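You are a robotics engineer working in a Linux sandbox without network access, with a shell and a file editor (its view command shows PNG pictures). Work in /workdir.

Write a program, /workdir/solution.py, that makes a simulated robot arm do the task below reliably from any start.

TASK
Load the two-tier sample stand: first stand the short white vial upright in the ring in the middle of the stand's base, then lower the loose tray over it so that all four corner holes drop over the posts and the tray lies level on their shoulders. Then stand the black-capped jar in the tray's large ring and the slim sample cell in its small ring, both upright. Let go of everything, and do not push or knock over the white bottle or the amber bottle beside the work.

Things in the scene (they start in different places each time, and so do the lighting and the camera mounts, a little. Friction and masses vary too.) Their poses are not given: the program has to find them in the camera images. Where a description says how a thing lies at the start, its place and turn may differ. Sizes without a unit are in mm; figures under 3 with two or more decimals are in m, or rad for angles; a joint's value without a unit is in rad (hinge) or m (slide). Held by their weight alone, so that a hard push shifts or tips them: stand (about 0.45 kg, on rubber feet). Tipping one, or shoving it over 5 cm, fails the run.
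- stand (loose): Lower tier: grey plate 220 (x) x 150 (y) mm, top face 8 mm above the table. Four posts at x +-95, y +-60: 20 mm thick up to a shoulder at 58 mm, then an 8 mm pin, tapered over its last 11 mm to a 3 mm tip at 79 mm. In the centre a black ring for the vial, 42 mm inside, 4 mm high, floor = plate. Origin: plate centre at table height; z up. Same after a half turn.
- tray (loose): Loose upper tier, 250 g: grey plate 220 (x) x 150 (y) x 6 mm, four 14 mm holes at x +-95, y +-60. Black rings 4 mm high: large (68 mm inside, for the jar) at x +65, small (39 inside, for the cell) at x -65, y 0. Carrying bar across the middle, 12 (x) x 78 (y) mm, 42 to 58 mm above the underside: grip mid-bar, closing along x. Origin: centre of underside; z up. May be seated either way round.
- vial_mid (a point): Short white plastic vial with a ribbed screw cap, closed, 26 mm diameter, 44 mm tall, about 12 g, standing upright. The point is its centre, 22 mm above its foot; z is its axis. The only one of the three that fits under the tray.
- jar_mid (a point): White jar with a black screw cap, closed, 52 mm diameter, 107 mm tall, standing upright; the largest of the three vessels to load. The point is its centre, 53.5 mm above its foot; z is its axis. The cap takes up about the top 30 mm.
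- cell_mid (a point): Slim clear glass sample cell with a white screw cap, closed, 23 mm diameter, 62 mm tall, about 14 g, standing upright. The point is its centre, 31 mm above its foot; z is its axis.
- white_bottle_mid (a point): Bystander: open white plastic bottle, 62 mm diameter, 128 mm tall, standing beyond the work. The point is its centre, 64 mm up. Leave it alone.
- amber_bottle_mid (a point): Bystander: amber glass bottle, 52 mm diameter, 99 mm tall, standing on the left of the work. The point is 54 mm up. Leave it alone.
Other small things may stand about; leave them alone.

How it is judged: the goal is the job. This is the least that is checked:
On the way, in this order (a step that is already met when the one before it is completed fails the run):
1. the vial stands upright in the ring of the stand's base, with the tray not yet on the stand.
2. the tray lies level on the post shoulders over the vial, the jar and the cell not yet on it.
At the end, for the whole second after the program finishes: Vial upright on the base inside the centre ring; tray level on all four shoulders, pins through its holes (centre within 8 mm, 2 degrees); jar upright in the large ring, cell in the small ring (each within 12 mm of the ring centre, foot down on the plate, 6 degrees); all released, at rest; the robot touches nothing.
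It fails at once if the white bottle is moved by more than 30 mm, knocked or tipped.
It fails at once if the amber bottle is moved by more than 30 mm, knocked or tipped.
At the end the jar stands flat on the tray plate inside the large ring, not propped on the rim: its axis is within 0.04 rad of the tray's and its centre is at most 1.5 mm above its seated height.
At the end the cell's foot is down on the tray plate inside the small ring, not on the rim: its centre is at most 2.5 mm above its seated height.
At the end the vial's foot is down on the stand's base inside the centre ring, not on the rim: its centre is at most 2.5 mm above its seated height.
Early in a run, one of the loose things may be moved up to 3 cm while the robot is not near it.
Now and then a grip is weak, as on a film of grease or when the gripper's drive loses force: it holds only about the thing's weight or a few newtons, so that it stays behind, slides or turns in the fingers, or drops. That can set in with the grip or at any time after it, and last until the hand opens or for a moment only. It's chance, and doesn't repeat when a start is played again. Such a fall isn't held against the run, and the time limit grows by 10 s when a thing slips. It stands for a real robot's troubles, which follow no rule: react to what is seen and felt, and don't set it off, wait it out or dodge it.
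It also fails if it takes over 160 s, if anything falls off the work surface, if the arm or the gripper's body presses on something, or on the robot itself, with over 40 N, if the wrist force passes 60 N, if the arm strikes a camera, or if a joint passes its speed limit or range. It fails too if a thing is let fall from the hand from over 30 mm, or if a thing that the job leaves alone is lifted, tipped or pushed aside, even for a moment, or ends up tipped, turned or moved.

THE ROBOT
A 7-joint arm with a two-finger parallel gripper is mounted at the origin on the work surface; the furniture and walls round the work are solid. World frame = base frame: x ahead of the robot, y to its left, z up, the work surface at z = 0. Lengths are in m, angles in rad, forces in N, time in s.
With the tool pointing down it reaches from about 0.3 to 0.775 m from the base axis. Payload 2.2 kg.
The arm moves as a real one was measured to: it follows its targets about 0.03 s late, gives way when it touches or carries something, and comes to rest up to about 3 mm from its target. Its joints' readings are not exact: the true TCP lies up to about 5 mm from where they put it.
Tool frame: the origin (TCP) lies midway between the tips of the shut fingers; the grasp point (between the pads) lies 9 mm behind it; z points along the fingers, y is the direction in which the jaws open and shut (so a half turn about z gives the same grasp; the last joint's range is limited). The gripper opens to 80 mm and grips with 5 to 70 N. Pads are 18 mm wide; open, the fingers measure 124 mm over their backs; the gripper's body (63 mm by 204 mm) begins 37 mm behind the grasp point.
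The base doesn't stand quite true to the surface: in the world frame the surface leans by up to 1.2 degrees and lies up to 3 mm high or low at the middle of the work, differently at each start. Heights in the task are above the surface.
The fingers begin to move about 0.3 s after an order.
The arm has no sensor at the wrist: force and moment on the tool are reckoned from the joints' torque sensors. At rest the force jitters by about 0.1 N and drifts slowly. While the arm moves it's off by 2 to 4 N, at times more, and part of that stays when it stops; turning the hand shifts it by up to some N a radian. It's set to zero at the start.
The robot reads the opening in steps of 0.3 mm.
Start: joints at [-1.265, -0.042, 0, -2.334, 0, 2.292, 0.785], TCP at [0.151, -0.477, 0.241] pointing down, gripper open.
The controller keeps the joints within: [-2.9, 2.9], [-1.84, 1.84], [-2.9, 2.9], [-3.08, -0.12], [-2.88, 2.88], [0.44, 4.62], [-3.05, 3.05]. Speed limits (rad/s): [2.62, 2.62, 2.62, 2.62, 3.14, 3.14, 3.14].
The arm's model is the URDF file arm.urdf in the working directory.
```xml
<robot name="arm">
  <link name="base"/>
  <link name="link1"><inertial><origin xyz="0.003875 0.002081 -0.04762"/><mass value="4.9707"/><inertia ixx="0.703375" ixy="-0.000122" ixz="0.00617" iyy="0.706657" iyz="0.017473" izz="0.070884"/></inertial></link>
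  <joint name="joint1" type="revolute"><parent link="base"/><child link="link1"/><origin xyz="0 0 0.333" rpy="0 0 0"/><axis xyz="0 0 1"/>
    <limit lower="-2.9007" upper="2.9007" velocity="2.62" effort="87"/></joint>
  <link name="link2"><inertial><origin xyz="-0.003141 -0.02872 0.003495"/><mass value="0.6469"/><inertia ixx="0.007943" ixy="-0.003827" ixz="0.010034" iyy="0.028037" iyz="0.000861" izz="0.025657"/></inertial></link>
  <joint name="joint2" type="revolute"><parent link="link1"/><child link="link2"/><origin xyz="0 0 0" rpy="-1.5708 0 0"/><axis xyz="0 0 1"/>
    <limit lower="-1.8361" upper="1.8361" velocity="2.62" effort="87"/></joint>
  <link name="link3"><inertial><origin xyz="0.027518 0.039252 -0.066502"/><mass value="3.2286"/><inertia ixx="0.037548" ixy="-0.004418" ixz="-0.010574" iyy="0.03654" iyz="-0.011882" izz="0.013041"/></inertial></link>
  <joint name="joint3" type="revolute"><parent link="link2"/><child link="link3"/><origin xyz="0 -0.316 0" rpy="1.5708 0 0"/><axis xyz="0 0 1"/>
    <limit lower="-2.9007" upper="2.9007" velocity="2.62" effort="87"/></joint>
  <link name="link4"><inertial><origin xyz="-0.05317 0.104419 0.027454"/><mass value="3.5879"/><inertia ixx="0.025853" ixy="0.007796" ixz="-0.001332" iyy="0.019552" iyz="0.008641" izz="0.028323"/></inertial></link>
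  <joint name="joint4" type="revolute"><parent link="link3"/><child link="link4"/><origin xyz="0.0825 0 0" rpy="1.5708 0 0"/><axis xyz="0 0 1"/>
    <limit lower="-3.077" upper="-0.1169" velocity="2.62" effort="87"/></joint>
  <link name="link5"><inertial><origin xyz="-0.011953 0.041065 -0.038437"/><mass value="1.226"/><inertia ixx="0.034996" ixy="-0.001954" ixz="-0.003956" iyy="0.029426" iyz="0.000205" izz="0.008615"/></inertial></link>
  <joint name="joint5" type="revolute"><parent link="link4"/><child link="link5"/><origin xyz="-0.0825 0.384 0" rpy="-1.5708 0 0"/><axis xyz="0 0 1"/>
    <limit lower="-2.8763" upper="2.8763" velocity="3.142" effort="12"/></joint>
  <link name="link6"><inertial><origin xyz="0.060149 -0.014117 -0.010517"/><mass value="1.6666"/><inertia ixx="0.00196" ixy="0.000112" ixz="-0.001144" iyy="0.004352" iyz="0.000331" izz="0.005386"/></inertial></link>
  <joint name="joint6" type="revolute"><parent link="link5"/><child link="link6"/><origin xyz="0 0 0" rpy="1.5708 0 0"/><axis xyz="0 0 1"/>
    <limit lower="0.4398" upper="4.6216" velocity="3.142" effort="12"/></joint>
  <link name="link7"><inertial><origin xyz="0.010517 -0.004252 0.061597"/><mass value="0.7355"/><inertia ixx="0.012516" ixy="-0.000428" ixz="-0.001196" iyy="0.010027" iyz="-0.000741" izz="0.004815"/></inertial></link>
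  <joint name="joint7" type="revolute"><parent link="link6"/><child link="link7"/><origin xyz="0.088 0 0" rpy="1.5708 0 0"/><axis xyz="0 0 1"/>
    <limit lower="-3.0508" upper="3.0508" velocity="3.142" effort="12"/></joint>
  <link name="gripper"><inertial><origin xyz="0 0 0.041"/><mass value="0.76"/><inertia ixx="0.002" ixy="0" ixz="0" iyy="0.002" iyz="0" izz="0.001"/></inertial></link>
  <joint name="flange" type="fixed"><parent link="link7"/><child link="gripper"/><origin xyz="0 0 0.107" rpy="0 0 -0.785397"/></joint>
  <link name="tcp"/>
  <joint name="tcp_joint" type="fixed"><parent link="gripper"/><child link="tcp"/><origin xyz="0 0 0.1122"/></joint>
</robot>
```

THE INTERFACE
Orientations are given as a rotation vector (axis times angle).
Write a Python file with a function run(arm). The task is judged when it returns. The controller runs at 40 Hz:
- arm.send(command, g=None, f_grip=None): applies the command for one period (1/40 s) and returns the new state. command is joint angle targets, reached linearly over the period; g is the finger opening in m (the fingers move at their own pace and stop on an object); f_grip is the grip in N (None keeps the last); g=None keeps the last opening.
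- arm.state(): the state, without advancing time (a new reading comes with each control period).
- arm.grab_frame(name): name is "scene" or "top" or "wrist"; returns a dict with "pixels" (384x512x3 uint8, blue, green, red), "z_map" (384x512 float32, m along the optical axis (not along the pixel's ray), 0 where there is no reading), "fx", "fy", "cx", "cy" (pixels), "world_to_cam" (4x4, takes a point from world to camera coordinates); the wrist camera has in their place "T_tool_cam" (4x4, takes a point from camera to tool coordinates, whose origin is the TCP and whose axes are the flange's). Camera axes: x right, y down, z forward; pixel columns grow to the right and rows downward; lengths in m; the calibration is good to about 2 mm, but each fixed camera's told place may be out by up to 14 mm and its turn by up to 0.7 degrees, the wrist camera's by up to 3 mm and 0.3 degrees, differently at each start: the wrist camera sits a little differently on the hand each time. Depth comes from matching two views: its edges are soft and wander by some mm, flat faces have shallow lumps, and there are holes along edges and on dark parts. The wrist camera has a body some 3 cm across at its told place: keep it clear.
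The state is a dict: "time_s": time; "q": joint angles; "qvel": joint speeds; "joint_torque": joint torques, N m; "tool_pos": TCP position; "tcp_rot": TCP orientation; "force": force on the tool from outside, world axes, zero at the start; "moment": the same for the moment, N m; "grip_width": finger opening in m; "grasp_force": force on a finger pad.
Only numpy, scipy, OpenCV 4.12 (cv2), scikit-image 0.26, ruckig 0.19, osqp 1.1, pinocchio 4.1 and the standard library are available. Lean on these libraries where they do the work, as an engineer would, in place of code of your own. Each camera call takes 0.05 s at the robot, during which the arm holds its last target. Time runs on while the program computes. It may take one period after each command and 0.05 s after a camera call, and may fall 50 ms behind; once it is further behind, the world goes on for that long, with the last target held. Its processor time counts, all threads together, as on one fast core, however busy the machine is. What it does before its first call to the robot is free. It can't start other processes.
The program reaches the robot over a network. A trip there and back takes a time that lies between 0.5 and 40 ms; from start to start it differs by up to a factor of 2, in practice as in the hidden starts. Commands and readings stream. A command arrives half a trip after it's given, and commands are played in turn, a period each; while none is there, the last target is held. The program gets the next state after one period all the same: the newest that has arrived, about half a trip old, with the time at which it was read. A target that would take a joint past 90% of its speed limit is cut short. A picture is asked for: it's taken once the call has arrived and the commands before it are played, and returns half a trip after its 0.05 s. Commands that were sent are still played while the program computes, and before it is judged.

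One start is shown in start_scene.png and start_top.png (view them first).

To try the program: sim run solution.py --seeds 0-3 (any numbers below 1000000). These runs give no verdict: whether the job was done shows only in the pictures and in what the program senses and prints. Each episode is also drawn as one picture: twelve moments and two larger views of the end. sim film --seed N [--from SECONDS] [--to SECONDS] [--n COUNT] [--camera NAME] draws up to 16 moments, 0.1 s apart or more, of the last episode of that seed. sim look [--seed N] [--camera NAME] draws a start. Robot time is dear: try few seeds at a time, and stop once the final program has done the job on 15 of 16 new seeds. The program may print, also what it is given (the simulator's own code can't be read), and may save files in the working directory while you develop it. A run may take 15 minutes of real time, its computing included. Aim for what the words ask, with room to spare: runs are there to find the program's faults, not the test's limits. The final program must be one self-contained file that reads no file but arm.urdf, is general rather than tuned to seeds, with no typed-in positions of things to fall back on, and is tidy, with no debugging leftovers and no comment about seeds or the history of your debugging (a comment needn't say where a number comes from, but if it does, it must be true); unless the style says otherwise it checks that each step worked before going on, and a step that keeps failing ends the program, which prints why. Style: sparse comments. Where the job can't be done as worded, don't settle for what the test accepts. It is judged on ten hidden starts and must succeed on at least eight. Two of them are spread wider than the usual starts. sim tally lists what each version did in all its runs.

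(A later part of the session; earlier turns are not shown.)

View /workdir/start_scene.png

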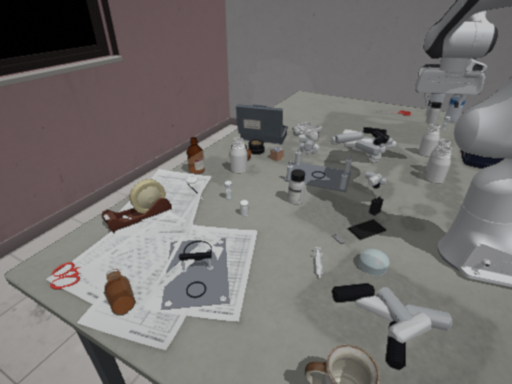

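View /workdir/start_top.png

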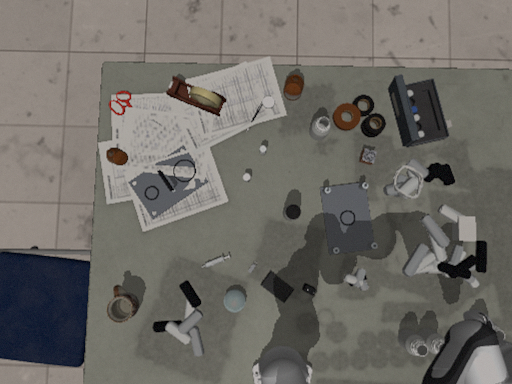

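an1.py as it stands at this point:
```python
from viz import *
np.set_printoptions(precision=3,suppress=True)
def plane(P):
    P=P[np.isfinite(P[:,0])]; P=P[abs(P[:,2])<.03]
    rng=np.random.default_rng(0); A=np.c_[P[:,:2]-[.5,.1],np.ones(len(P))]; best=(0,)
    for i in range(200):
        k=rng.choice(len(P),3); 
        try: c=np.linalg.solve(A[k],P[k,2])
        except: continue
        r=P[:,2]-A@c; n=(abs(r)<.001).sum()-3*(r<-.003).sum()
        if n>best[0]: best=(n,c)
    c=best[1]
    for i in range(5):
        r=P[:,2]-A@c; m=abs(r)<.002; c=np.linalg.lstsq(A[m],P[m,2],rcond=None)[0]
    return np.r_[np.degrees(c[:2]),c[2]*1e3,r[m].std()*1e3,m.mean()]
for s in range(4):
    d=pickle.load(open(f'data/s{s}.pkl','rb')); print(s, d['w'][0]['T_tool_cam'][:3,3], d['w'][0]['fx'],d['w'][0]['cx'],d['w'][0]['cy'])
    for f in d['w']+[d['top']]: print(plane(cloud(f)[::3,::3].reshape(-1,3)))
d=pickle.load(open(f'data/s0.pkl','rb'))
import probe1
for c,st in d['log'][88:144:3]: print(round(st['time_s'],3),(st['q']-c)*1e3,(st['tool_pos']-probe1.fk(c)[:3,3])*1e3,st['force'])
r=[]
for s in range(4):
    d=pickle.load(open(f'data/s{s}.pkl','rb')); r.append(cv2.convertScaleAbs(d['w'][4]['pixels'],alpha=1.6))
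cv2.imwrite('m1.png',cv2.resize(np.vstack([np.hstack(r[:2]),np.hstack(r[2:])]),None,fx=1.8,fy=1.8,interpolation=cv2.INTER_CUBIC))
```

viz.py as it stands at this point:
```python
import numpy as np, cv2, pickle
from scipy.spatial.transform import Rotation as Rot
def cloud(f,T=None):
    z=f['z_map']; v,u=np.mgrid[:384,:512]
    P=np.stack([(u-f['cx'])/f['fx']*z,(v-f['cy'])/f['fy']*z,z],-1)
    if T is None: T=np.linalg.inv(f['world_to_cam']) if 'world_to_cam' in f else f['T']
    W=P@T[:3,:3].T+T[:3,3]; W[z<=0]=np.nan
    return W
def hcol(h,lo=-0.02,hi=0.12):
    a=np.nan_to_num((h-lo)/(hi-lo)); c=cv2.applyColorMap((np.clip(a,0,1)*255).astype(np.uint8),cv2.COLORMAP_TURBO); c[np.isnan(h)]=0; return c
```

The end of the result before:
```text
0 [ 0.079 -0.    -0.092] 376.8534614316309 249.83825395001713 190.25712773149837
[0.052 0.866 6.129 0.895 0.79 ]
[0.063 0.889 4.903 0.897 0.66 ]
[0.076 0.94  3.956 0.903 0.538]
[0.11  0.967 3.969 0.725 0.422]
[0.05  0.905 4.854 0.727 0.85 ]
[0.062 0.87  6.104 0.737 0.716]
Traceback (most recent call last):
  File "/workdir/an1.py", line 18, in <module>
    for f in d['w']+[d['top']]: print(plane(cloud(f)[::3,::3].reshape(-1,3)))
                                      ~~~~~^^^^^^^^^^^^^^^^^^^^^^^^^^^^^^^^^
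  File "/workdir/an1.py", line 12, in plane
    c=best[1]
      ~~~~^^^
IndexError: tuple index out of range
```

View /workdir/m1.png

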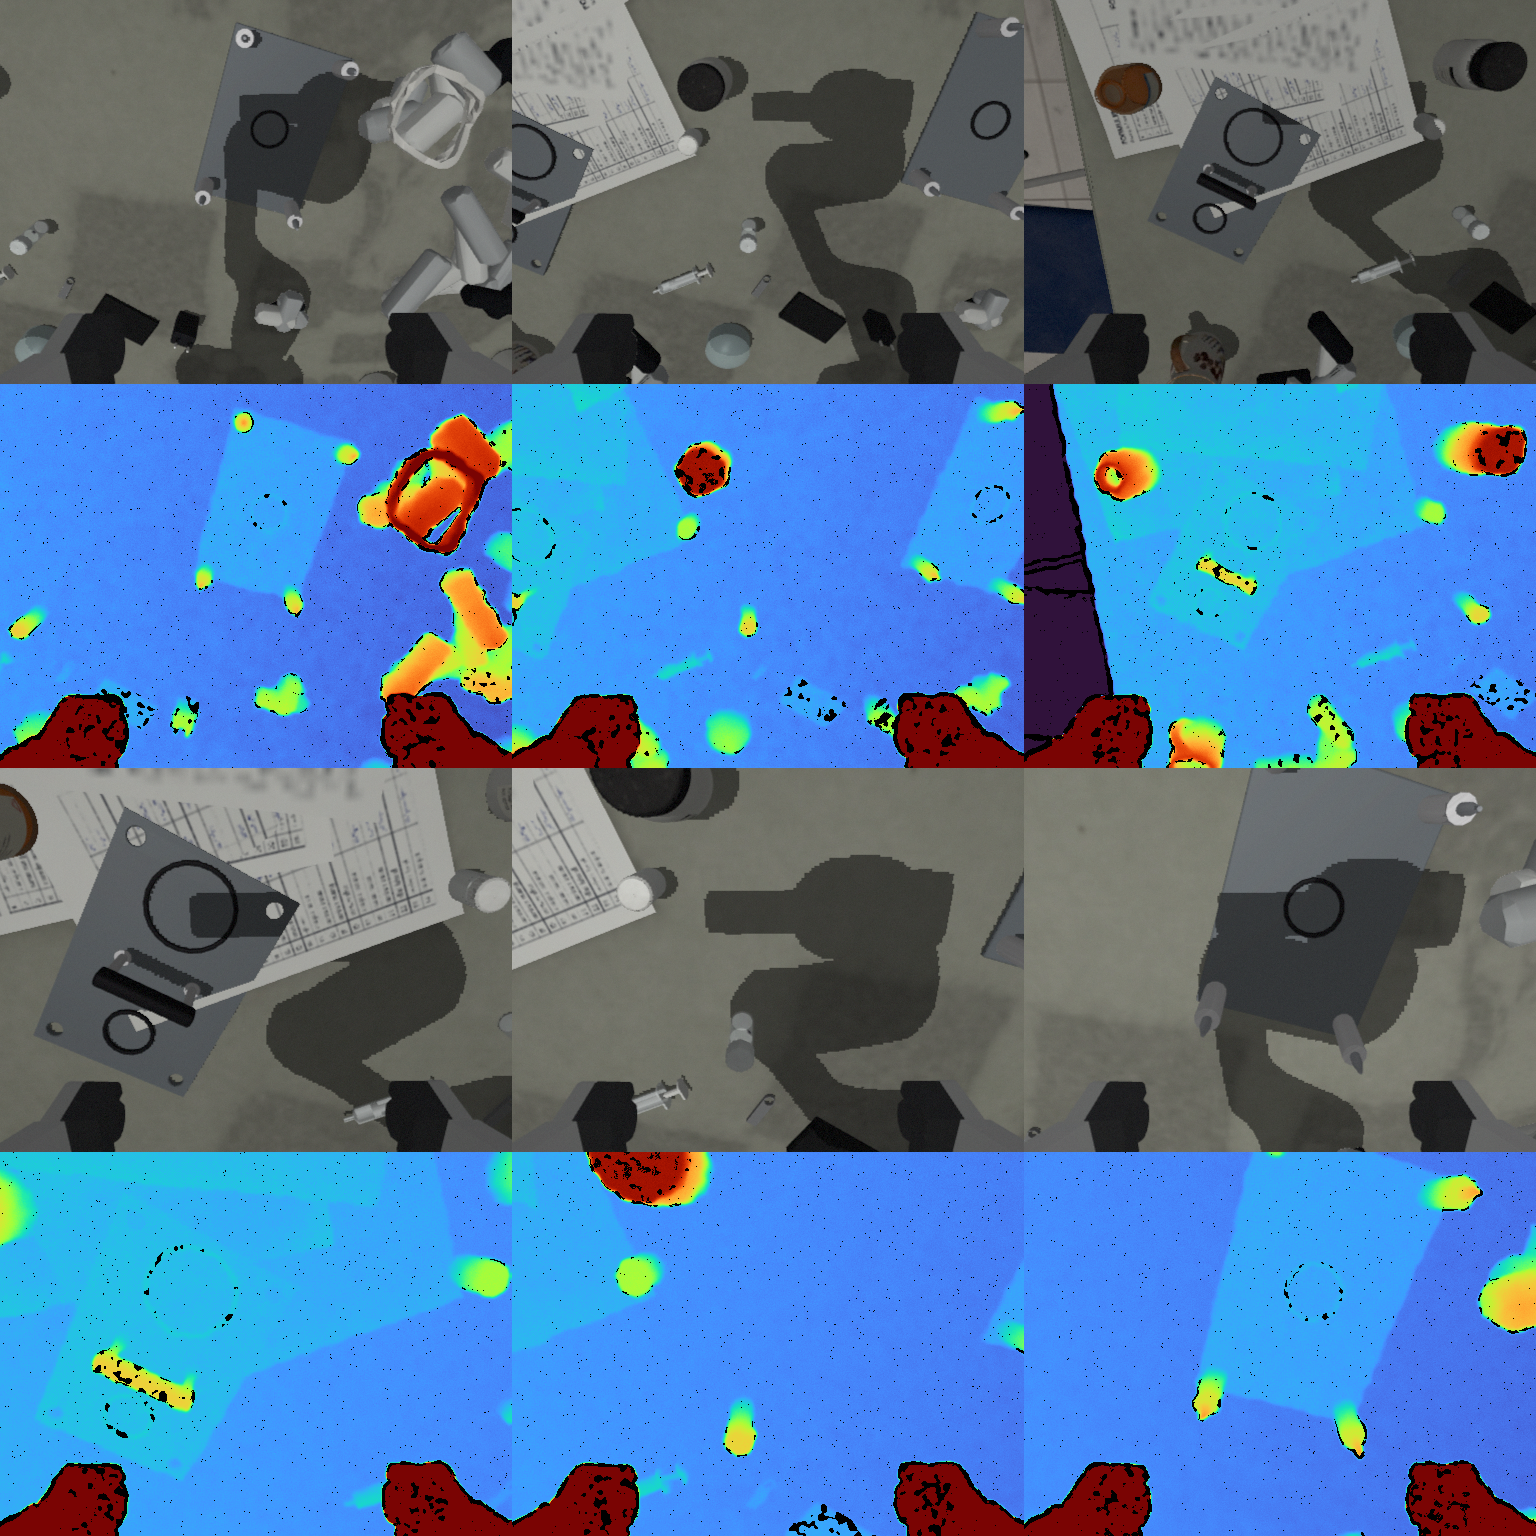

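```bash
cd /workdir; sed -i 's/best=(0,)/best=(-1e9,)/' an1.py; python3 an1.py
```

View /workdir/m1.png

```text
0 [ 0.079 -0.    -0.092] 376.8534614316309 249.83825395001713 190.25712773149837
[0.052 0.866 6.129 0.895 0.79 ]
[0.063 0.889 4.903 0.897 0.66 ]
[0.076 0.94  3.956 0.903 0.538]
[0.11  0.967 3.969 0.725 0.422]
[0.05  0.905 4.854 0.727 0.85 ]
[0.062 0.87  6.104 0.737 0.716]
[-0.851  0.674  3.155  1.124  0.168]
1 [ 0.079 -0.    -0.092] 376.8534614316309 249.83825395001713 190.25712773149837
[-0.887 -0.019  2.462  0.894  0.778]
[-0.878  0.004  2.132  0.893  0.644]
[-0.871  0.056  1.992  0.906  0.571]
[-0.835  0.08   2.209  0.736  0.49 ]
[-0.898  0.024  2.302  0.728  0.769]
[-0.887 -0.006  2.796  0.723  0.725]
[ -0.836   0.116 -20.838   1.132   0.169]
2 [ 0.079 -0.    -0.092] 376.8534614316309 249.83825395001713 190.25712773149837
[ 0.352  0.62  -1.583  0.9    0.766]
[ 0.363  0.662 -0.855  0.899  0.647]
[0.383 0.705 0.11  0.893 0.558]
[0.391 0.712 0.428 0.736 0.459]
[ 0.341  0.664 -0.525  0.733  0.821]
[ 0.349  0.641 -1.107  0.732  0.73 ]
[0.394 0.996 1.123 1.089 0.194]
3 [ 0.079 -0.    -0.092] 376.8534614316309 249.83825395001713 190.25712773149837
[1.201 0.442 2.24  0.899 0.772]
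[1.22  0.473 1.606 0.897 0.647]
[1.242 0.534 1.146 0.915 0.527]
[ 1.266  0.539 -0.004  0.765  0.423]
[1.193 0.484 0.33  0.73  0.794]
[1.197 0.454 1.068 0.722 0.745]
[ 0.962 -0.231 -3.456  1.115  0.197]
2.4 [-2.777 -1.67   2.377 -5.071  0.002  4.271  1.978] [-0.432 -0.161 -1.046] [-8.219 -2.416 -2.019]
2.475 [-6.309 -1.164  2.376 -4.415  0.002  4.116 -1.986] [-0.916 -2.256 -1.052] [-8.4   -3.388 -2.105]
2.55 [-16.233   0.766   2.412  -1.906   0.079   3.538 -14.252] [-2.032 -8.17  -1.069] [-8.843 -5.956 -1.176]
2.625 [-27.702   4.573   3.014   3.031   1.888   2.065 -25.515] [ -2.408 -14.529  -1.133] [-9.924 -7.551 -1.189]
2.7 [-34.951   9.444   4.571   9.016   3.33    0.021 -33.206] [ -1.243 -17.988  -1.378] [-9.344 -7.377 -1.886]
2.775 [-37.043  12.425   6.667  12.485   3.361  -2.15  -35.015] [  0.32  -18.081  -1.683] [-8.964 -4.97  -1.018]
2.85 [-36.277  12.781   8.573  13.654   3.36   -4.566 -33.6  ] [  1.452 -16.341  -1.516] [-8.06  -5.784 -0.789]
2.925 [-34.087  11.581   9.758  13.462   3.343  -5.628 -30.726] [  2.278 -14.108  -0.948] [-7.415 -3.723 -1.319]
3.0 [-29.994   9.967  10.177  12.062   3.241  -5.385 -26.199] [  2.72  -11.209  -0.608] [-7.907 -3.641 -1.053]
3.075 [-23.327   8.411   9.977   9.798   2.849  -4.776 -19.339] [ 2.509 -7.281 -0.697] [-8.282 -1.865 -0.668]
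3.15 [-14.936   6.691   9.348   7.155   1.66   -3.794 -10.692] [ 1.724 -2.872 -0.849] [-9.067 -1.84  -1.366]
3.225 [-7.071  4.678  8.512  4.554  0.643 -2.943 -2.339] [ 0.612  1.007 -0.828] [-9.382 -1.917  1.186]
3.3 [-1.656  2.908  7.031  2.512  0.412 -2.425  3.095] [-0.28   3.183 -0.718] [-9.967 -1.486 -0.883]
3.375 [-0.354  2.272  4.815  1.699  0.414 -2.117  3.97 ] [-0.363  2.64  -0.708] [-9.621 -3.147 -0.537]
3.45 [-0.937  2.273  0.698  1.551  0.409 -1.959  2.939] [ 0.107 -0.054 -0.766] [-10.09   -3.806  -0.222]
3.525 [-1.97   2.272 -0.146  1.529  0.41  -1.943  0.58 ] [ 0.291 -1.137 -0.774] [-10.293  -2.787  -0.068]
3.6 [-1.405  2.271  0.016  1.527  0.41  -1.924  0.58 ] [ 0.222 -0.715 -0.772] [-10.489  -2.523  -0.538]
3.675 [-0.91   2.274  0.022  1.526  0.405 -1.923  0.577] [ 0.173 -0.426 -0.774] [-10.278  -2.691  -0.789]
3.75 [-0.905  2.268  0.019  1.524  0.413 -1.92   0.578] [ 0.172 -0.423 -0.772] [-10.226  -2.755  -1.046]
```

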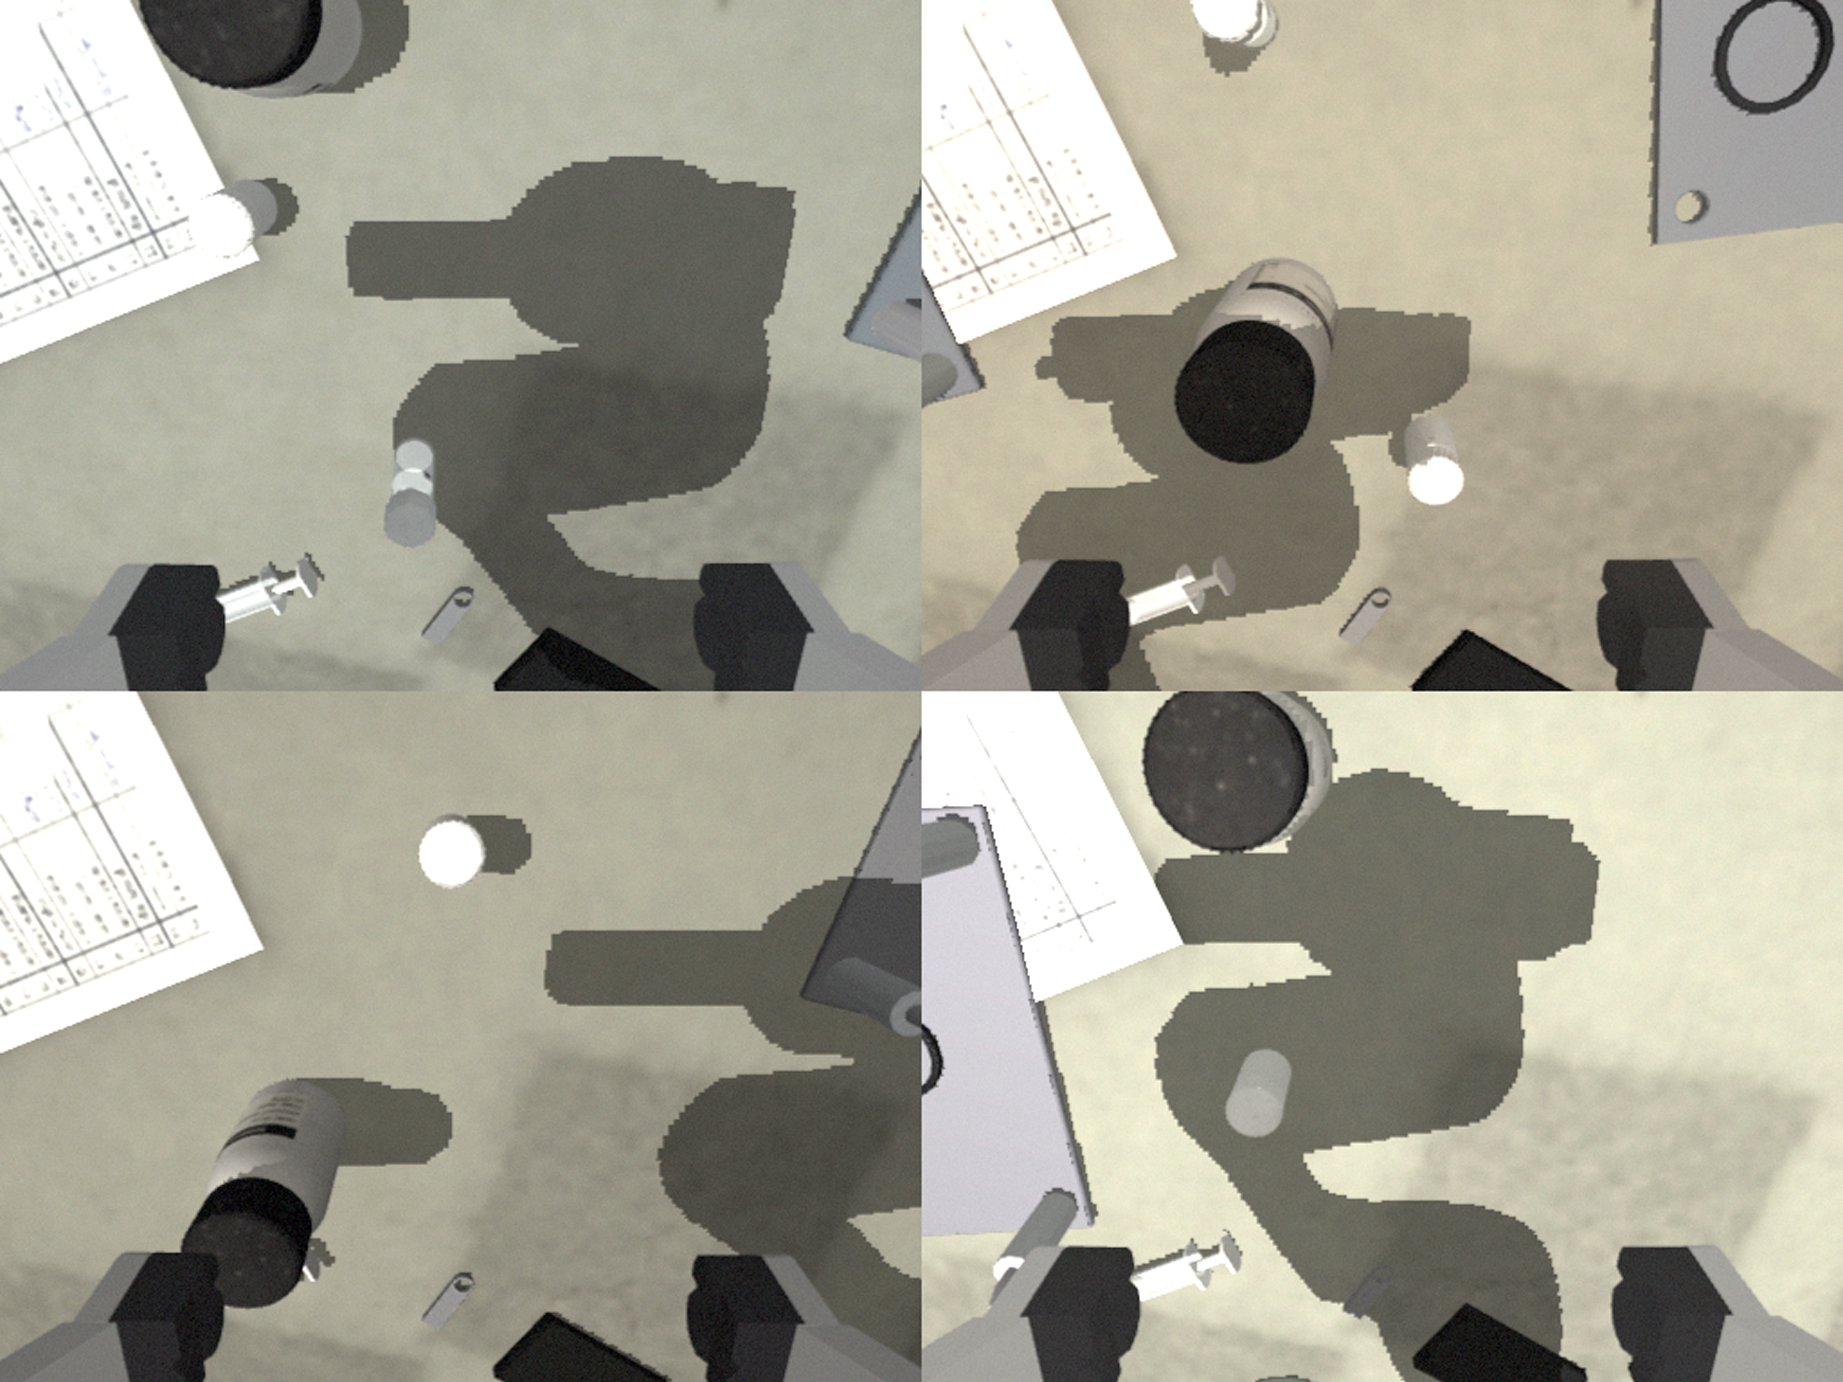

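```bash
cd /workdir; cat > an2.py <<'E'
from viz import *
np.set_printoptions(precision=2,suppress=True,linewidth=200)
ims=[]
for s in range(4):
    d=pickle.load(open(f'data/s{s}.pkl','rb'))
    for f in d['w'][:3]:
        P=cloud(f,f['T_tool_cam']).reshape(-1,3)*1e3; g=f['pixels'].mean(2).ravel()
        m=(P[:,2]<-3)&(P[:,2]>-14)&(g<50)&(abs(P[:,0])<25)
        L=P[m&(P[:,1]<0)];R=P[m&(P[:,1]>0)]
        print(s,len(L),np.median(L,0),np.median(R,0),'ymid',(np.median(L[:,1])+np.median(R[:,1]))/2,(np.percentile(L[:,1],95)+np.percentile(R[:,1],5))/2,'x',np.percentile(P[m,0],[50,75]))
    G=np.max([f['pixels'].mean(2) for f in d['w']],0)
    row=G[335]; dk=np.where(row<45)[0]; print('colour',dk[dk<250].max(),dk[dk>250].min(),((dk[dk<250].max()+dk[dk>250].min())/2-f['cx'])/f['fx']*112, np.where(G[:,100]<45)[0].min())
    P=cloud(f,f['T_tool_cam']).reshape(-1,3)*1e3; P=P[P[:,2]<20]
    im=np.zeros((400,1200,3),np.uint8)
    for p in P:
        cv2.circle(im,(int(p[1]*5+400),int(p[2]*5+250)),0,(255,255,255)); cv2.circle(im,(int(p[0]*5+1000),int(p[2]*5+250)),0,(255,255,255))
    cv2.line(im,(0,250),(1200,250),(0,0,255));cv2.line(im,(1000,0),(1000,400),(0,0,255));cv2.line(im,(400,0),(400,400),(0,0,255))
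    ims.append(im)
cv2.imwrite('m1.png',np.vstack(ims))
E
python3 an2.py
```

View /workdir/m1.png

```text
0 1189 [  5.97 -40.17  -9.32] [ 4.57 41.99 -8.6 ] ymid 0.9077028826994109 1.0071975979225485 x [5.45 6.71]
0 1360 [  5.7  -40.02  -9.13] [ 5.09 42.25 -8.71] ymid 1.1190706839169593 1.0514906788370197 x [5.43 6.72]
0 1233 [  5.15 -40.08  -9.  ] [ 5.56 42.06 -8.52] ymid 0.9900301913595122 0.9260775213632364 x [5.49 6.79]
colour 121 387 1.2368615531017066 314
1 1319 [  6.35 -43.21  -8.75] [ 6.65 39.67 -8.78] ymid -1.7683045027256128 -1.995654936751098 x [6.51 7.22]
1 1367 [  6.06 -43.    -8.51] [ 6.49 39.44 -8.84] ymid -1.7778826271459351 -1.9270961690824926 x [6.25 7.18]
1 1417 [  6.29 -43.2   -8.6 ] [ 6.4  39.44 -8.99] ymid -1.8779932432532185 -1.9907093031308705 x [6.35 7.16]
colour 113 376 -1.5865170512979028 312
2 1262 [  5.13 -40.91  -8.15] [ 5.23 41.5  -8.64] ymid 0.2974777923298113 0.2810532285576741 x [5.21 5.94]
2 1162 [  5.19 -41.08  -8.47] [ 5.22 41.7  -8.57] ymid 0.31267547413123253 0.37939036359722067 x [5.21 5.92]
2 1393 [  5.31 -40.96  -8.71] [ 5.24 42.25 -9.27] ymid 0.6440771936242804 0.3053017155644717 x [5.27 5.95]
colour 122 383 0.7910649313543999 312
3 1231 [  6.76 -40.64  -9.39] [ 7.12 41.04 -9.37] ymid 0.1991393792726157 0.19605689870830645 x [6.92 8.92]
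3 1231 [  7.17 -40.66  -9.29] [ 7.91 41.15 -8.92] ymid 0.2450169059498286 0.2721826928819162 x [7.5 9. ]
3 1089 [  7.68 -40.58  -9.51] [ 8.23 41.18 -9.4 ] ymid 0.2999277979553767 0.18933256254198128 x [8.01 9.09]
colour 119 384 0.4938671835228621 309
```

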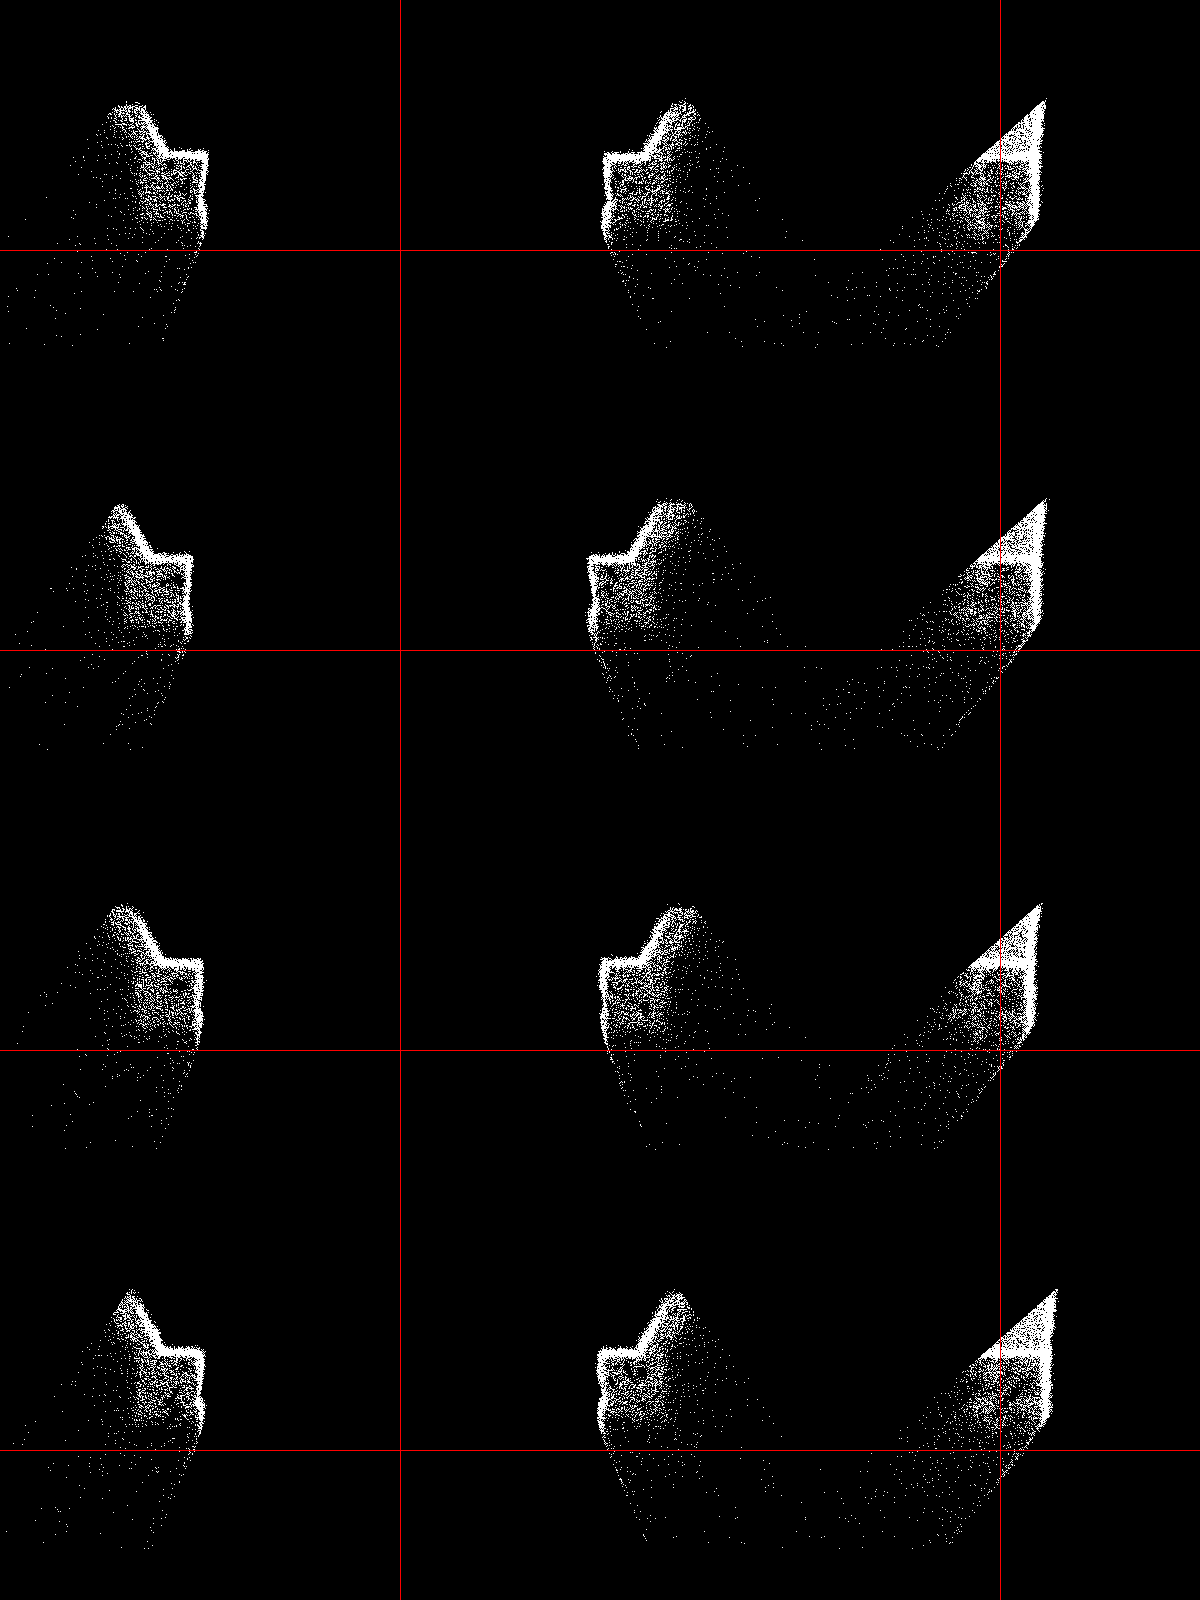

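```bash
cd /workdir; cat > p_a.py <<'E'
"""Load the two-tier sample stand: vial, tray, jar, cell.

Everything is measured with the wrist camera. Poses are 4x4 matrices in the table frame (the base
frame levelled onto the work surface), in metres. A vessel's frame has its origin at the foot.
"""
from collections import namedtuple

import cv2
import numpy as np
import pinocchio as pin
import ruckig
from scipy.optimize import least_squares
from scipy.spatial import cKDTree
from scipy.spatial.transform import Rotation

cv2.setNumThreads(1)

Vessel = namedtuple("Vessel", "name radius height grip_depth dark_cap ring_x ring_radius")
VIAL = Vessel("vial", 0.013, 0.044, 0.019, False, 0.0, 0.0225)
JAR = Vessel("jar", 0.026, 0.107, 0.024, True, 0.065, 0.0355)
CELL = Vessel("cell", 0.0115, 0.062, 0.020, False, -0.065, 0.021)

PLATE_HALF = np.array([0.110, 0.075])
CORNERS = np.array([[0.095, 0.060], [-0.095, 0.060], [-0.095, -0.060], [0.095, -0.060]])
STAND_TOP, SHOULDER, PIN_TIP = 0.008, 0.058, 0.079
TRAY_TOP, BAR_TOP, BAR_GRIP = 0.006, 0.058, 0.040
RING_MID = 0.002


class Failure(Exception):
    """The job cannot go on."""


class Retry(Exception):
    """One attempt at a step went wrong."""


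# ---------------------------------------------------------------- geometry

def pose(position=(0, 0, 0), rotvec=(0, 0, 0)):
    T = np.eye(4)
    T[:3, :3] = pin.exp3(np.array(rotvec, float))
    T[:3, 3] = position
    return T


def turn(angle):
    return pose(rotvec=(0, 0, angle))


def raised(T, dz):
    return pose((0, 0, dz)) @ T


def at_height(T, z):
    return raised(T, z - T[2, 3])


def inv(T):
    return np.linalg.inv(T)


def apply(T, points):
    return points @ T[:3, :3].T + T[:3, 3]


def yaw_of(T):
    return np.arctan2(T[1, 0], T[0, 0])


def wrap(angle):
    return (angle + np.pi) % (2 * np.pi) - np.pi


def lean(T, up=(0, 0, 1)):
    return np.arccos(np.clip(T[:3, 2] @ up, -1, 1))


def frame_on(origin, normal):
    """A frame whose z axis is `normal`, turned as little as possible."""
    T = pose(origin)
    T[:3, :3] = Rotation.align_vectors([normal], [[0, 0, 1]])[0].as_matrix()
    return T


def over_plate(local, margin=0.0):
    return np.all(np.abs(local[..., :2]) < PLATE_HALF + margin, axis=-1)


def circle(x, y, z, radius, count):
    """Points on a level circle and their outward normals."""
    a = np.linspace(0, 2 * np.pi, count, endpoint=False)
    normals = np.c_[np.cos(a), np.sin(a), np.zeros(count)]
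    return normals * radius + (x, y, z), normals


def plate_outline(z):
    points, normals = [], []
    for axis in (0, 1):
        along = np.arange(0.006 - PLATE_HALF[1 - axis], PLATE_HALF[1 - axis] - 0.005, 0.004)
        for side in (-1, 1):
            p = np.full((len(along), 3), z)
            p[:, axis], p[:, 1 - axis] = side * PLATE_HALF[axis], along
            points.append(p)
            normals.append(np.tile(side * np.eye(3)[axis], (len(along), 1)))
    return np.vstack(points), np.vstack(normals)


def fit_plane(points, tolerance, max_lean, below_penalty=0.0):
    """The dominant near-level plane as a frame, and its inliers."""
    rng = np.random.default_rng(0)
    some = points[rng.choice(len(points), min(len(points), 2000), replace=False)]
    a, b, c = some[rng.integers(len(some), size=(3, 200))]
    normals = np.cross(b - a, c - a)
    normals /= np.linalg.norm(normals, axis=1, keepdims=True) + 1e-12
    normals *= np.sign(normals[:, 2:])
    gap = some @ normals.T - np.sum(a * normals, axis=1)
    votes = (np.abs(gap) < tolerance).sum(0) - below_penalty * (gap < -2 * tolerance).sum(0)
    best = np.argmax(np.where(normals[:, 2] > np.cos(max_lean), votes, -np.inf))
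    origin, normal = a[best], normals[best]
    for _ in range(3):
        inliers = np.abs((points - origin) @ normal) < tolerance
        if inliers.sum() < 20:
            break
        origin = points[inliers].mean(0)
        normal = np.linalg.eigh(np.cov(points[inliers].T))[1][:, 0]
        normal = normal * np.sign(normal[2])
    return frame_on(origin, normal), inliers


# ---------------------------------------------------------------- vision

class View:
    """One wrist picture and its points in the table frame."""

    def __init__(self, frame, tool, mount):
        self.tool = tool
        self.camera = tool @ mount @ frame["T_tool_cam"]
        self.focal = np.array([frame["fx"], frame["fy"]])
        self.centre = np.array([frame["cx"], frame["cy"]])
        self.gray = cv2.cvtColor(frame["pixels"], cv2.COLOR_BGR2GRAY).astype(np.float32)
        self.shade = cv2.GaussianBlur(np.log(self.gray + 8), (0, 0), 0.7)
        raw = frame["z_map"]
        self.depth = np.where(raw > 0, raw, cv2.medianBlur(raw, 5))
        rows, cols = np.indices(raw.shape, dtype=np.float32)
        rays = np.dstack([(cols - self.centre[0]) / self.focal[0],
                          (rows - self.centre[1]) / self.focal[1], np.ones_like(rows)])
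        self.points = apply(self.camera, (rays * self.depth[..., None]).reshape(-1, 3)).reshape(rays.shape)
        # Soft depth edges trail points along the line of sight.
        smooth = cv2.blur(self.depth, (3, 3))
        slope = cv2.magnitude(cv2.Sobel(smooth, -1, 1, 0), cv2.Sobel(smooth, -1, 0, 1)) / 8
        self.solid = (self.depth > 0) & (slope * self.focal[0] < 4.5 * self.depth)

    def project(self, points):
        """Pixel positions and depths."""
        local = apply(inv(self.camera), points)
        depth = np.maximum(local[..., 2], 1e-3)
        return local[..., :2] / depth[..., None] * self.focal + self.centre, depth

    def sample(self, image, points):
        """`image` at a 2-D array of points; NaN outside the picture."""
        pixels = self.project(points)[0].astype(np.float32)
        return cv2.remap(image, pixels, None, cv2.INTER_LINEAR, borderValue=np.nan)

    def depth_behind(self, points):
        """How far behind each point the seen surface lies; NaN where there is no reading."""
        pixels, depth = self.project(points)
        u, v = np.rint(pixels).astype(int).T
        height, width = self.depth.shape
        seen = self.depth[np.clip(v, 0, height - 1), np.clip(u, 0, width - 1)]
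        known = (u >= 0) & (u < width) & (v >= 0) & (v < height) & (seen > 0)
        return np.where(known, seen - depth, np.nan)

    def cloud(self, step=2):
        return self.points[::step, ::step][self.solid[::step, ::step]]

    def beyond_hand(self, step=2):
        points = self.cloud(step)
        return points[apply(inv(self.tool), points)[:, 2] > 0.02]


def find_rings(view, plane, reach, radii, count=3):
    """For each radius, the best thin dark circles on a plane, as (score, centre in the plane)."""
    cell = 0.0015
    steps = np.arange(-reach, reach, cell)
    x, y = np.meshgrid(steps, steps)
    flat = view.sample(view.shade, apply(plane, np.dstack([x, y, np.zeros_like(x)])))
    unseen = np.isnan(flat)
    flat[unseen] = 0
    dark = cv2.morphologyEx(flat, cv2.MORPH_BLACKHAT, cv2.getStructuringElement(cv2.MORPH_ELLIPSE, (7, 7)))
    dark = np.where(unseen, 0, np.clip(dark / 0.4, 0, 1))
    found = []
    for radius in radii:
        half = int((radius + 0.008) / cell)
        off = np.abs(np.hypot(*np.ogrid[-half:half + 1, -half:half + 1]) * cell - radius)
        on, beside = off < 0.0012, (off > 0.0045) & (off < 0.0075)
        score = cv2.filter2D(dark, -1, (on / on.sum() - beside / beside.sum()).astype(np.float32))
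        peaks = []
        for _ in range(count):
            _, value, _, (u, v) = cv2.minMaxLoc(score)
            peaks.append((value, np.array([steps[u], steps[v], 0])))
            cv2.circle(score, (u, v), 10, -1, -1)
        found.append(peaks)
    return found


def match_contour(view, T, points, normals, reach, is_ring):
    """Where a model contour shows in the picture: points on the sight lines, and their strengths."""
    step = 0.00025
    side = 16 if is_ring else 3
    offsets = np.arange(-round(reach / step) - side, round(reach / step) + side + 1) * step
    shade = view.sample(view.shade, apply(T, points[:, None] + offsets[:, None] * normals[:, None]))
    before, middle, after = shade[:, :-2 * side], shade[:, side:-side], shade[:, 2 * side:]
    response = (np.minimum(before, after) - middle) if is_ring else np.abs(after - before)
    response = np.nan_to_num(response)
    peak = response.max(1)
    weight = np.maximum(response - 0.7 * peak[:, None], 0) + 1e-9
    shift = weight @ offsets[side:-side] / weight.sum(1)
    seen = ~np.isnan(shade).any(1) & (view.depth_behind(apply(T, points)) > -0.02)
    strength = np.clip(peak / 0.15 - (1 if is_ring else 0.3), 0, 1) * seen
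    return apply(T, points + shift[:, None] * normals), strength


def fit_plate(view, T, top, rings, edges, reaches=(0.005, 0.003, 0.0015)):
    """Refine a plate's pose on its rings and edges in colour and on its top face in depth."""
    contours = [(c, True) for c in rings] + [(c, False) for c in edges]
    points = np.vstack([c[0] for c, _ in contours])
    normals = np.vstack([c[1] for c, _ in contours])
    cloud = view.cloud(6)
    for reach in reaches:
        matches = [match_contour(view, T, *c, reach, is_ring) for c, is_ring in contours]
        seen = apply(inv(T), np.vstack([m[0] for m in matches]))
        strength = np.concatenate([m[1] for m in matches])
        eye = apply(inv(T), view.camera[:3, 3])
        face = apply(inv(T), cloud)
        face = face[over_plate(face, -0.006) & (np.abs(face[:, 2] - top) < reach + 0.002)]
        if len(face) < 30:
            return T, 0.0
        face = face[::1 + len(face) // 400]

        def residuals(x):
            back = inv(pose(x[:3], 10 * x[3:]))
            origin, rays = apply(back, eye), (seen - eye) @ back[:3, :3].T
            hits = origin + rays * ((points[:, 2] - origin[2]) / rays[:, 2])[:, None]
            return np.r_[strength * np.sum((hits - points) * normals, axis=1),
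                         apply(back, face)[:, 2] - top, 0.1 * x]

        fit = least_squares(residuals, np.zeros(6), loss="cauchy", f_scale=reach / 2, max_nfev=8)
        T = T @ pose(fit.x[:3], 10 * fit.x[3:])
    on_rings = sum(len(c[0]) for c in rings)
    return T, np.mean((strength[:on_rings] > 0.3) & (np.abs(fit.fun[:on_rings]) < 0.0012))


def stand_contours():
    rings = [circle(0, 0, STAND_TOP + RING_MID, VIAL.ring_radius, 90)]
    return rings, [plate_outline(STAND_TOP)] + [circle(*c, SHOULDER, 0.010, 24) for c in CORNERS]


def tray_contours():
    rings = [circle(v.ring_x, 0, TRAY_TOP + RING_MID, v.ring_radius, 70) for v in (JAR, CELL)]
    return rings, [plate_outline(TRAY_TOP)] + [circle(*c, TRAY_TOP, 0.007, 16) for c in CORNERS]


def find_stand(view, centre, reach):
    """(score, pose): a ring on the table with posts round it."""
    points = view.beyond_hand()
    points = points[(points[:, 2] > 0.045) & (points[:, 2] < PIN_TIP + 0.005)]
    if len(points) == 0:
        return None
    tops = cKDTree(points[:, :2])
    plane = pose((*centre[:2], STAND_TOP + RING_MID))
    yaws = np.radians(np.arange(180))
    posts = np.array([CORNERS @ turn(a)[:2, :2].T for a in yaws])
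    best = None
    for score, ring in find_rings(view, plane, reach, [VIAL.ring_radius])[0]:
        xy = apply(plane, ring)[:2]
        count = tops.query_ball_point(posts + xy, 0.009, return_length=True)
        around = tops.query_ball_point(posts + xy, 0.022, return_length=True)
        fill = (count / (around + 3)).sum(1)
        if score > 0.25 and fill.max() > 1.8 and (best is None or score + fill.max() > best[0]):
            best = score + fill.max(), pose((*xy, 0)) @ turn(yaws[fill.argmax()])
    if best is None:
        return None
    T, support = fit_plate(view, best[1], STAND_TOP, *stand_contours())
    return (best[0] + support, T) if support > 0.3 and lean(T) < 0.05 else None


def find_tray_on(view, plane, reach):
    """(score, pose): the two rings on `plane`, which is the plate's top face."""
    plane = plane @ pose((0, 0, RING_MID))
    large, small = find_rings(view, plane, reach, [JAR.ring_radius, CELL.ring_radius])
    pairs = [(a + b, p, q) for a, p in large for b, q in small
             if min(a, b) > 0.15 and abs(np.linalg.norm(p - q) - (JAR.ring_x - CELL.ring_x)) < 0.008]
    if not pairs:
        return None
    score, p, q = max(pairs, key=lambda pair: pair[0])
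    T = plane @ pose((p + q) / 2 - (0, 0, TRAY_TOP + RING_MID)) @ turn(np.arctan2(*(p - q)[1::-1]))
    T, support = fit_plate(view, T, TRAY_TOP, *tray_contours())
    return (score + support, T) if support > 0.3 else None


def find_tray(view, centre, reach):
    """The tray flat on the table, or else on any broad face above it."""
    found = find_tray_on(view, pose((*centre[:2], TRAY_TOP)), reach)
    points = view.beyond_hand(3)
    points = points[(points[:, 2] > 0.011) & (np.linalg.norm(points[:, :2] - centre[:2], axis=1) < reach)]
    for _ in range(2):
        if (found and found[1][2, 3] < 0.003 and lean(found[1]) < 0.02) or len(points) < 300:
            break
        plane, inliers = fit_plane(points, 0.002, 1.0)
        points = points[~inliers]
        other = find_tray_on(view, plane, 0.2)
        if other and (found is None or other[0] > found[0]):
            found = other
    return found


def find_upright(view, vessel, heights):
    """Candidates (score, pose) with a flat round top; `heights` are above whatever supports them."""
    level = view.solid & (np.abs(heights - vessel.height) < 0.007) & (view.depth > 0.14)
    joined = cv2.morphologyEx(level.astype(np.uint8), cv2.MORPH_CLOSE, np.ones((5, 5), np.uint8))
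    count, labels, boxes, _ = cv2.connectedComponentsWithStats(joined)
    found = []
    for label in range(1, count):
        u, v, w, h, area = boxes[label]
        if area < 40 or min(u, v) < 3 or u + w > level.shape[1] - 3 or v + h > level.shape[0] - 3:
            continue
        window = np.s_[max(v - h, 0):v + 2 * h, max(u - w, 0):u + 2 * w]
        mine = (labels[window] == label) & level[window]
        points = view.points[window][mine]
        top = np.percentile(points[:, 2], 65)
        flat = np.abs(points[:, 2] - top) < 0.003
        if flat.sum() < 20:
            continue
        xy = points[flat, :2].astype(np.float32)
        centre, radius = cv2.minEnclosingCircle(xy)
        roundness = cv2.contourArea(cv2.convexHull(xy)) / (np.pi * radius ** 2)
        near = view.points[window][view.solid[window]]
        distance = np.linalg.norm(near[:, :2] - centre, axis=1)
        core = near[distance < 0.6 * vessel.radius, 2]
        crowd = (distance > vessel.radius + 0.004) & (distance < vessel.radius + 0.012) & (near[:, 2] > top - 0.02)
        dark = np.median(view.gray[window][mine]) < 0.7 * np.percentile(view.gray[window], 75)
        if len(core) < 5 or dark != vessel.dark_cap:
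            continue
        misfit = np.array([(np.percentile(heights[window][mine], 65) - vessel.height) / 0.004,
                           (radius / vessel.radius - 0.92) / 0.2, (1 - roundness) / 0.3,
                           np.mean(np.abs(core - top)) / 0.003, crowd.sum() / flat.sum() / 0.2])
        if np.abs(misfit).max() < 1.3:
            found.append((-misfit @ misfit, pose((*centre, np.median(core) - vessel.height))))
    return found


def mount_correction(view):
    """The camera's sideways error on the hand, from the two open pads lying evenly about the TCP."""
    x, y, z = apply(inv(view.tool), view.points[view.depth > 0]).T
    pads = y[(z > -0.014) & (z < -0.004) & (np.abs(x) < 0.02)]
    return pose((0, -(np.percentile(pads[pads < 0], 95) + np.percentile(pads[pads > 0], 5)) / 2, 0))


def table_frame(views):
    points = np.vstack([view.cloud(6) for view in views])
    plane = fit_plane(points[np.abs(points[:, 2]) < 0.03], 0.0018, 0.06, below_penalty=3)[0]
    normal = plane[:3, 2]
    return frame_on(normal * (normal @ plane[:3, 3]), normal)
E
cat > t1.py <<'E'
from p_a import *
import pickle,time,probe1
np.set_printoptions(precision=1,suppress=True,linewidth=200)
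def fmt(r): return None if r is None else (round(r[0],2), r[1][:3,3]*1e3, round(np.degrees(yaw_of(r[1])),2), round(np.degrees(lean(r[1])),2))
for s in range(4):
    d=pickle.load(open(f'data/s{s}.pkl','rb')); print('seed',s)
    t=time.process_time()
    vs=[View(f,probe1.fk(f['q']),np.eye(4)) for f in d['w']]; t1=time.process_time()
    B=inv(table_frame(vs[:3])); M=mount_correction(vs[0]); print(M[1,3],t1-t,time.process_time()-t1)
    for f in d['w']:
        v=View(f,B@probe1.fk(f['q']),M); c=v.tool[:3,3]-[.05,0,0]
        t=time.process_time(); a=find_stand(v,c,.35); t1=time.process_time(); b=find_tray(v,c,.35); t2=time.process_time()
        print('  stand',fmt(a),'tray',fmt(b))
        for ves in (VIAL,CELL,JAR): print('       ',ves.name,[(round(r[0],1),r[1][:3,3]*1e3) for r in find_upright(v,ves,v.points[...,2])],end='')
        print('  t',round(t1-t,2),round(t2-t1,2),round(time.process_time()-t2,2))
E
OMP_NUM_THREADS=1 OPENBLAS_NUM_THREADS=1 python3 t1.py | sed 's/np.float64//g;s/array//g'
```

```text
seed 0
-0.000997070824580483 0.10142224999999994 0.018536700000000073
  stand ((4.98), ([ 556.8, -203. ,    1. ]), (163.73), (0.16)) tray None
        vial []        cell [((-3.7), ([ 449.2, -232.4,    0.1]))]        jar []  t 0.07 0.08 0.02
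  stand ((4.13), ([ 566.9, -189.4,   -0.1]), (163.99), (0.03)) tray None
        vial [((-1.2), ([544.9, 193.5,   0.4]))]        cell []        jar [((-1.0), ([618.5, 160.6,   0.8]))]  t 0.06 0.08 0.01
  stand None tray ((2.9), ([471.2, 440.1,   0.1]), (-28.78), (0.03))
        vial [((-1.1), ([544.5, 194.1,  -0.2]))]        cell [((-1.3), ([418.6, 121.7,  -1.9]))]        jar [((-0.6), ([617.8, 165.4,  -0.3]))]  t 0.03 0.06 0.02
  stand None tray ((2.82), ([471.2, 439.6,   0.2]), (-28.82), (0.2))
        vial [((-0.5), ([545.7, 192.9,   0.2]))]        cell []        jar []  t 0.03 0.06 0.01
  stand None tray None
        vial [((-0.2), ([545.2, 190.8,   0.9]))]        cell [((-0.7), ([418.5, 119.4,  -0.5]))]        jar []  t 0.03 0.08 0.01
  stand ((4.15), ([ 566.5, -190.5,    0.9]), (163.72), (0.19)) tray None
        vial []        cell []        jar []  t 0.06 0.08 0.01
seed 1
0.002016787132598046 0.07056396000000009 0.01400986999999998
  stand None tray ((2.98), ([ 615.3, -130.6,    0.5]), (-82.72), (0.13))
        vial [((-1.3), ([436.4,  87.3,   1.1]))]        cell []        jar []  t 0.03 0.06 0.02
  stand ((4.21), ([541.8, 391.2,   0.7]), (15.69), (0.31)) tray ((2.35), ([ 615.9, -130.2,    0.1]), (-82.66), (0.2))
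        vial [((-1.5), ([428.9,  68.7,   0.3]))]        cell [((-1.0), ([620.6, 146.8,  -0.5]))]        jar [((-0.9), ([497.8, 140.3,   1.1]))]  t 0.06 0.06 0.01
  stand ((5.57), ([542.4, 391.3,   0.6]), (15.91), (0.04)) tray None
        vial [((-0.4), ([428.2,  70.5,   0.8]))]        cell [((-0.9), ([620.2, 149. ,  -0. ]))]        jar [((-0.4), ([496.2, 142.9,   0.5]))]  t 0.05 0.09 0.02
  stand ((4.02), ([542.5, 391.3,   0.9]), (15.91), (0.08)) tray None
        vial []        cell [((-3.3), ([468.1, 309.1,  -1.9]))]        jar []  t 0.05 0.07 0.01
  stand None tray None
        vial [((-0.7), ([427. ,  69.1,   1.1]))]        cell []        jar [((-0.4), ([496.9, 140.7,   0.9]))]  t 0.03 0.07 0.01
  stand None tray ((2.95), ([ 615.5, -130.8,    0.7]), (-82.75), (0.13))
        vial []        cell []        jar []  t 0.03 0.06 0.01
seed 2
-0.0002727581616609777 0.04502359999999994 0.01200996000000032
  stand ((5.13), ([ 586.2, -166.2,    0.4]), (166.35), (0.39)) tray None
        vial [((-0.7), ([567.7, 100.9,   0.3]))]        cell []        jar []  t 0.05 0.08 0.02
  stand ((3.73), ([ 586. , -165.7,    1.2]), (166.21), (0.22)) tray None
        vial [((-0.8), ([569.1, 100.4,   1. ]))]        cell [((-0.8), ([645.7,  82.5,  -0.4]))]        jar [((-0.9), ([429.7, 180.3,   0.4]))]  t 0.05 0.07 0.01
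  stand None tray ((2.87), ([527. , 444. ,   0.9]), (113.06), (0.12))
        vial [((-0.8), ([567.8,  99.7,   2.2]))]        cell []        jar [((-0.9), ([428.7, 180.1,   1.8]))]  t 0.03 0.06 0.01
  stand None tray ((2.87), ([526.9, 444.5,   1.2]), (113.01), (0.11))
        vial []        cell []        jar []  t 0.03 0.06 0.01
  stand None tray None
        vial [((-0.3), ([568.2, 100.4,   1. ]))]        cell []        jar [((-0.8), ([429. , 179. ,   1.1]))]  t 0.03 0.08 0.01
  stand ((4.0), ([ 586.2, -165.5,    0.8]), (166.2), (0.12)) tray None
        vial []        cell [((-2.6), ([ 481.2, -199.8,   -2.2]))]        jar []  t 0.05 0.16 0.01
seed 3
-0.00018550829296240523 0.05159312000000016 0.01284332999999993
  stand None tray ((2.92), ([ 586.9, -220.3,    0.3]), (8.89), (0.22))
        vial []        cell [((-0.7), ([653.2,  18.9,  -0.3]))]        jar []  t 0.04 0.06 0.02
  stand ((4.86), ([472.3, 332.1,   0.7]), (3.19), (0.12)) tray ((1.94), ([ 587.4, -217.8,   -0. ]), (8.79), (0.58))
        vial [((-0.7), ([457.3, 153.4,   0.2]))]        cell [((-1.1), ([652.7,  24.9,  -1.5]))]        jar [((-0.6), ([601.6, 142.1,  -0. ]))]  t 0.06 0.07 0.02
  stand ((5.0), ([472.2, 334.6,   0.4]), (3.1), (0.18)) tray None
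        vial [((-0.5), ([457.8, 157.3,  -0.1]))]        cell []        jar []  t 0.06 0.08 0.02
  stand ((4.68), ([471.7, 334.3,  -0.9]), (3.12), (0.17)) tray None
        vial []        cell []        jar []  t 0.06 0.08 0.01
  stand None tray None
        vial [((-0.6), ([457.1, 153.5,  -0.7]))]        cell []        jar []  t 0.04 0.15 0.01
  stand None tray ((2.43), ([ 587.5, -220.4,   -0.9]), (8.81), (0.13))
        vial []        cell []        jar []  t 0.04 0.07 0.01
```

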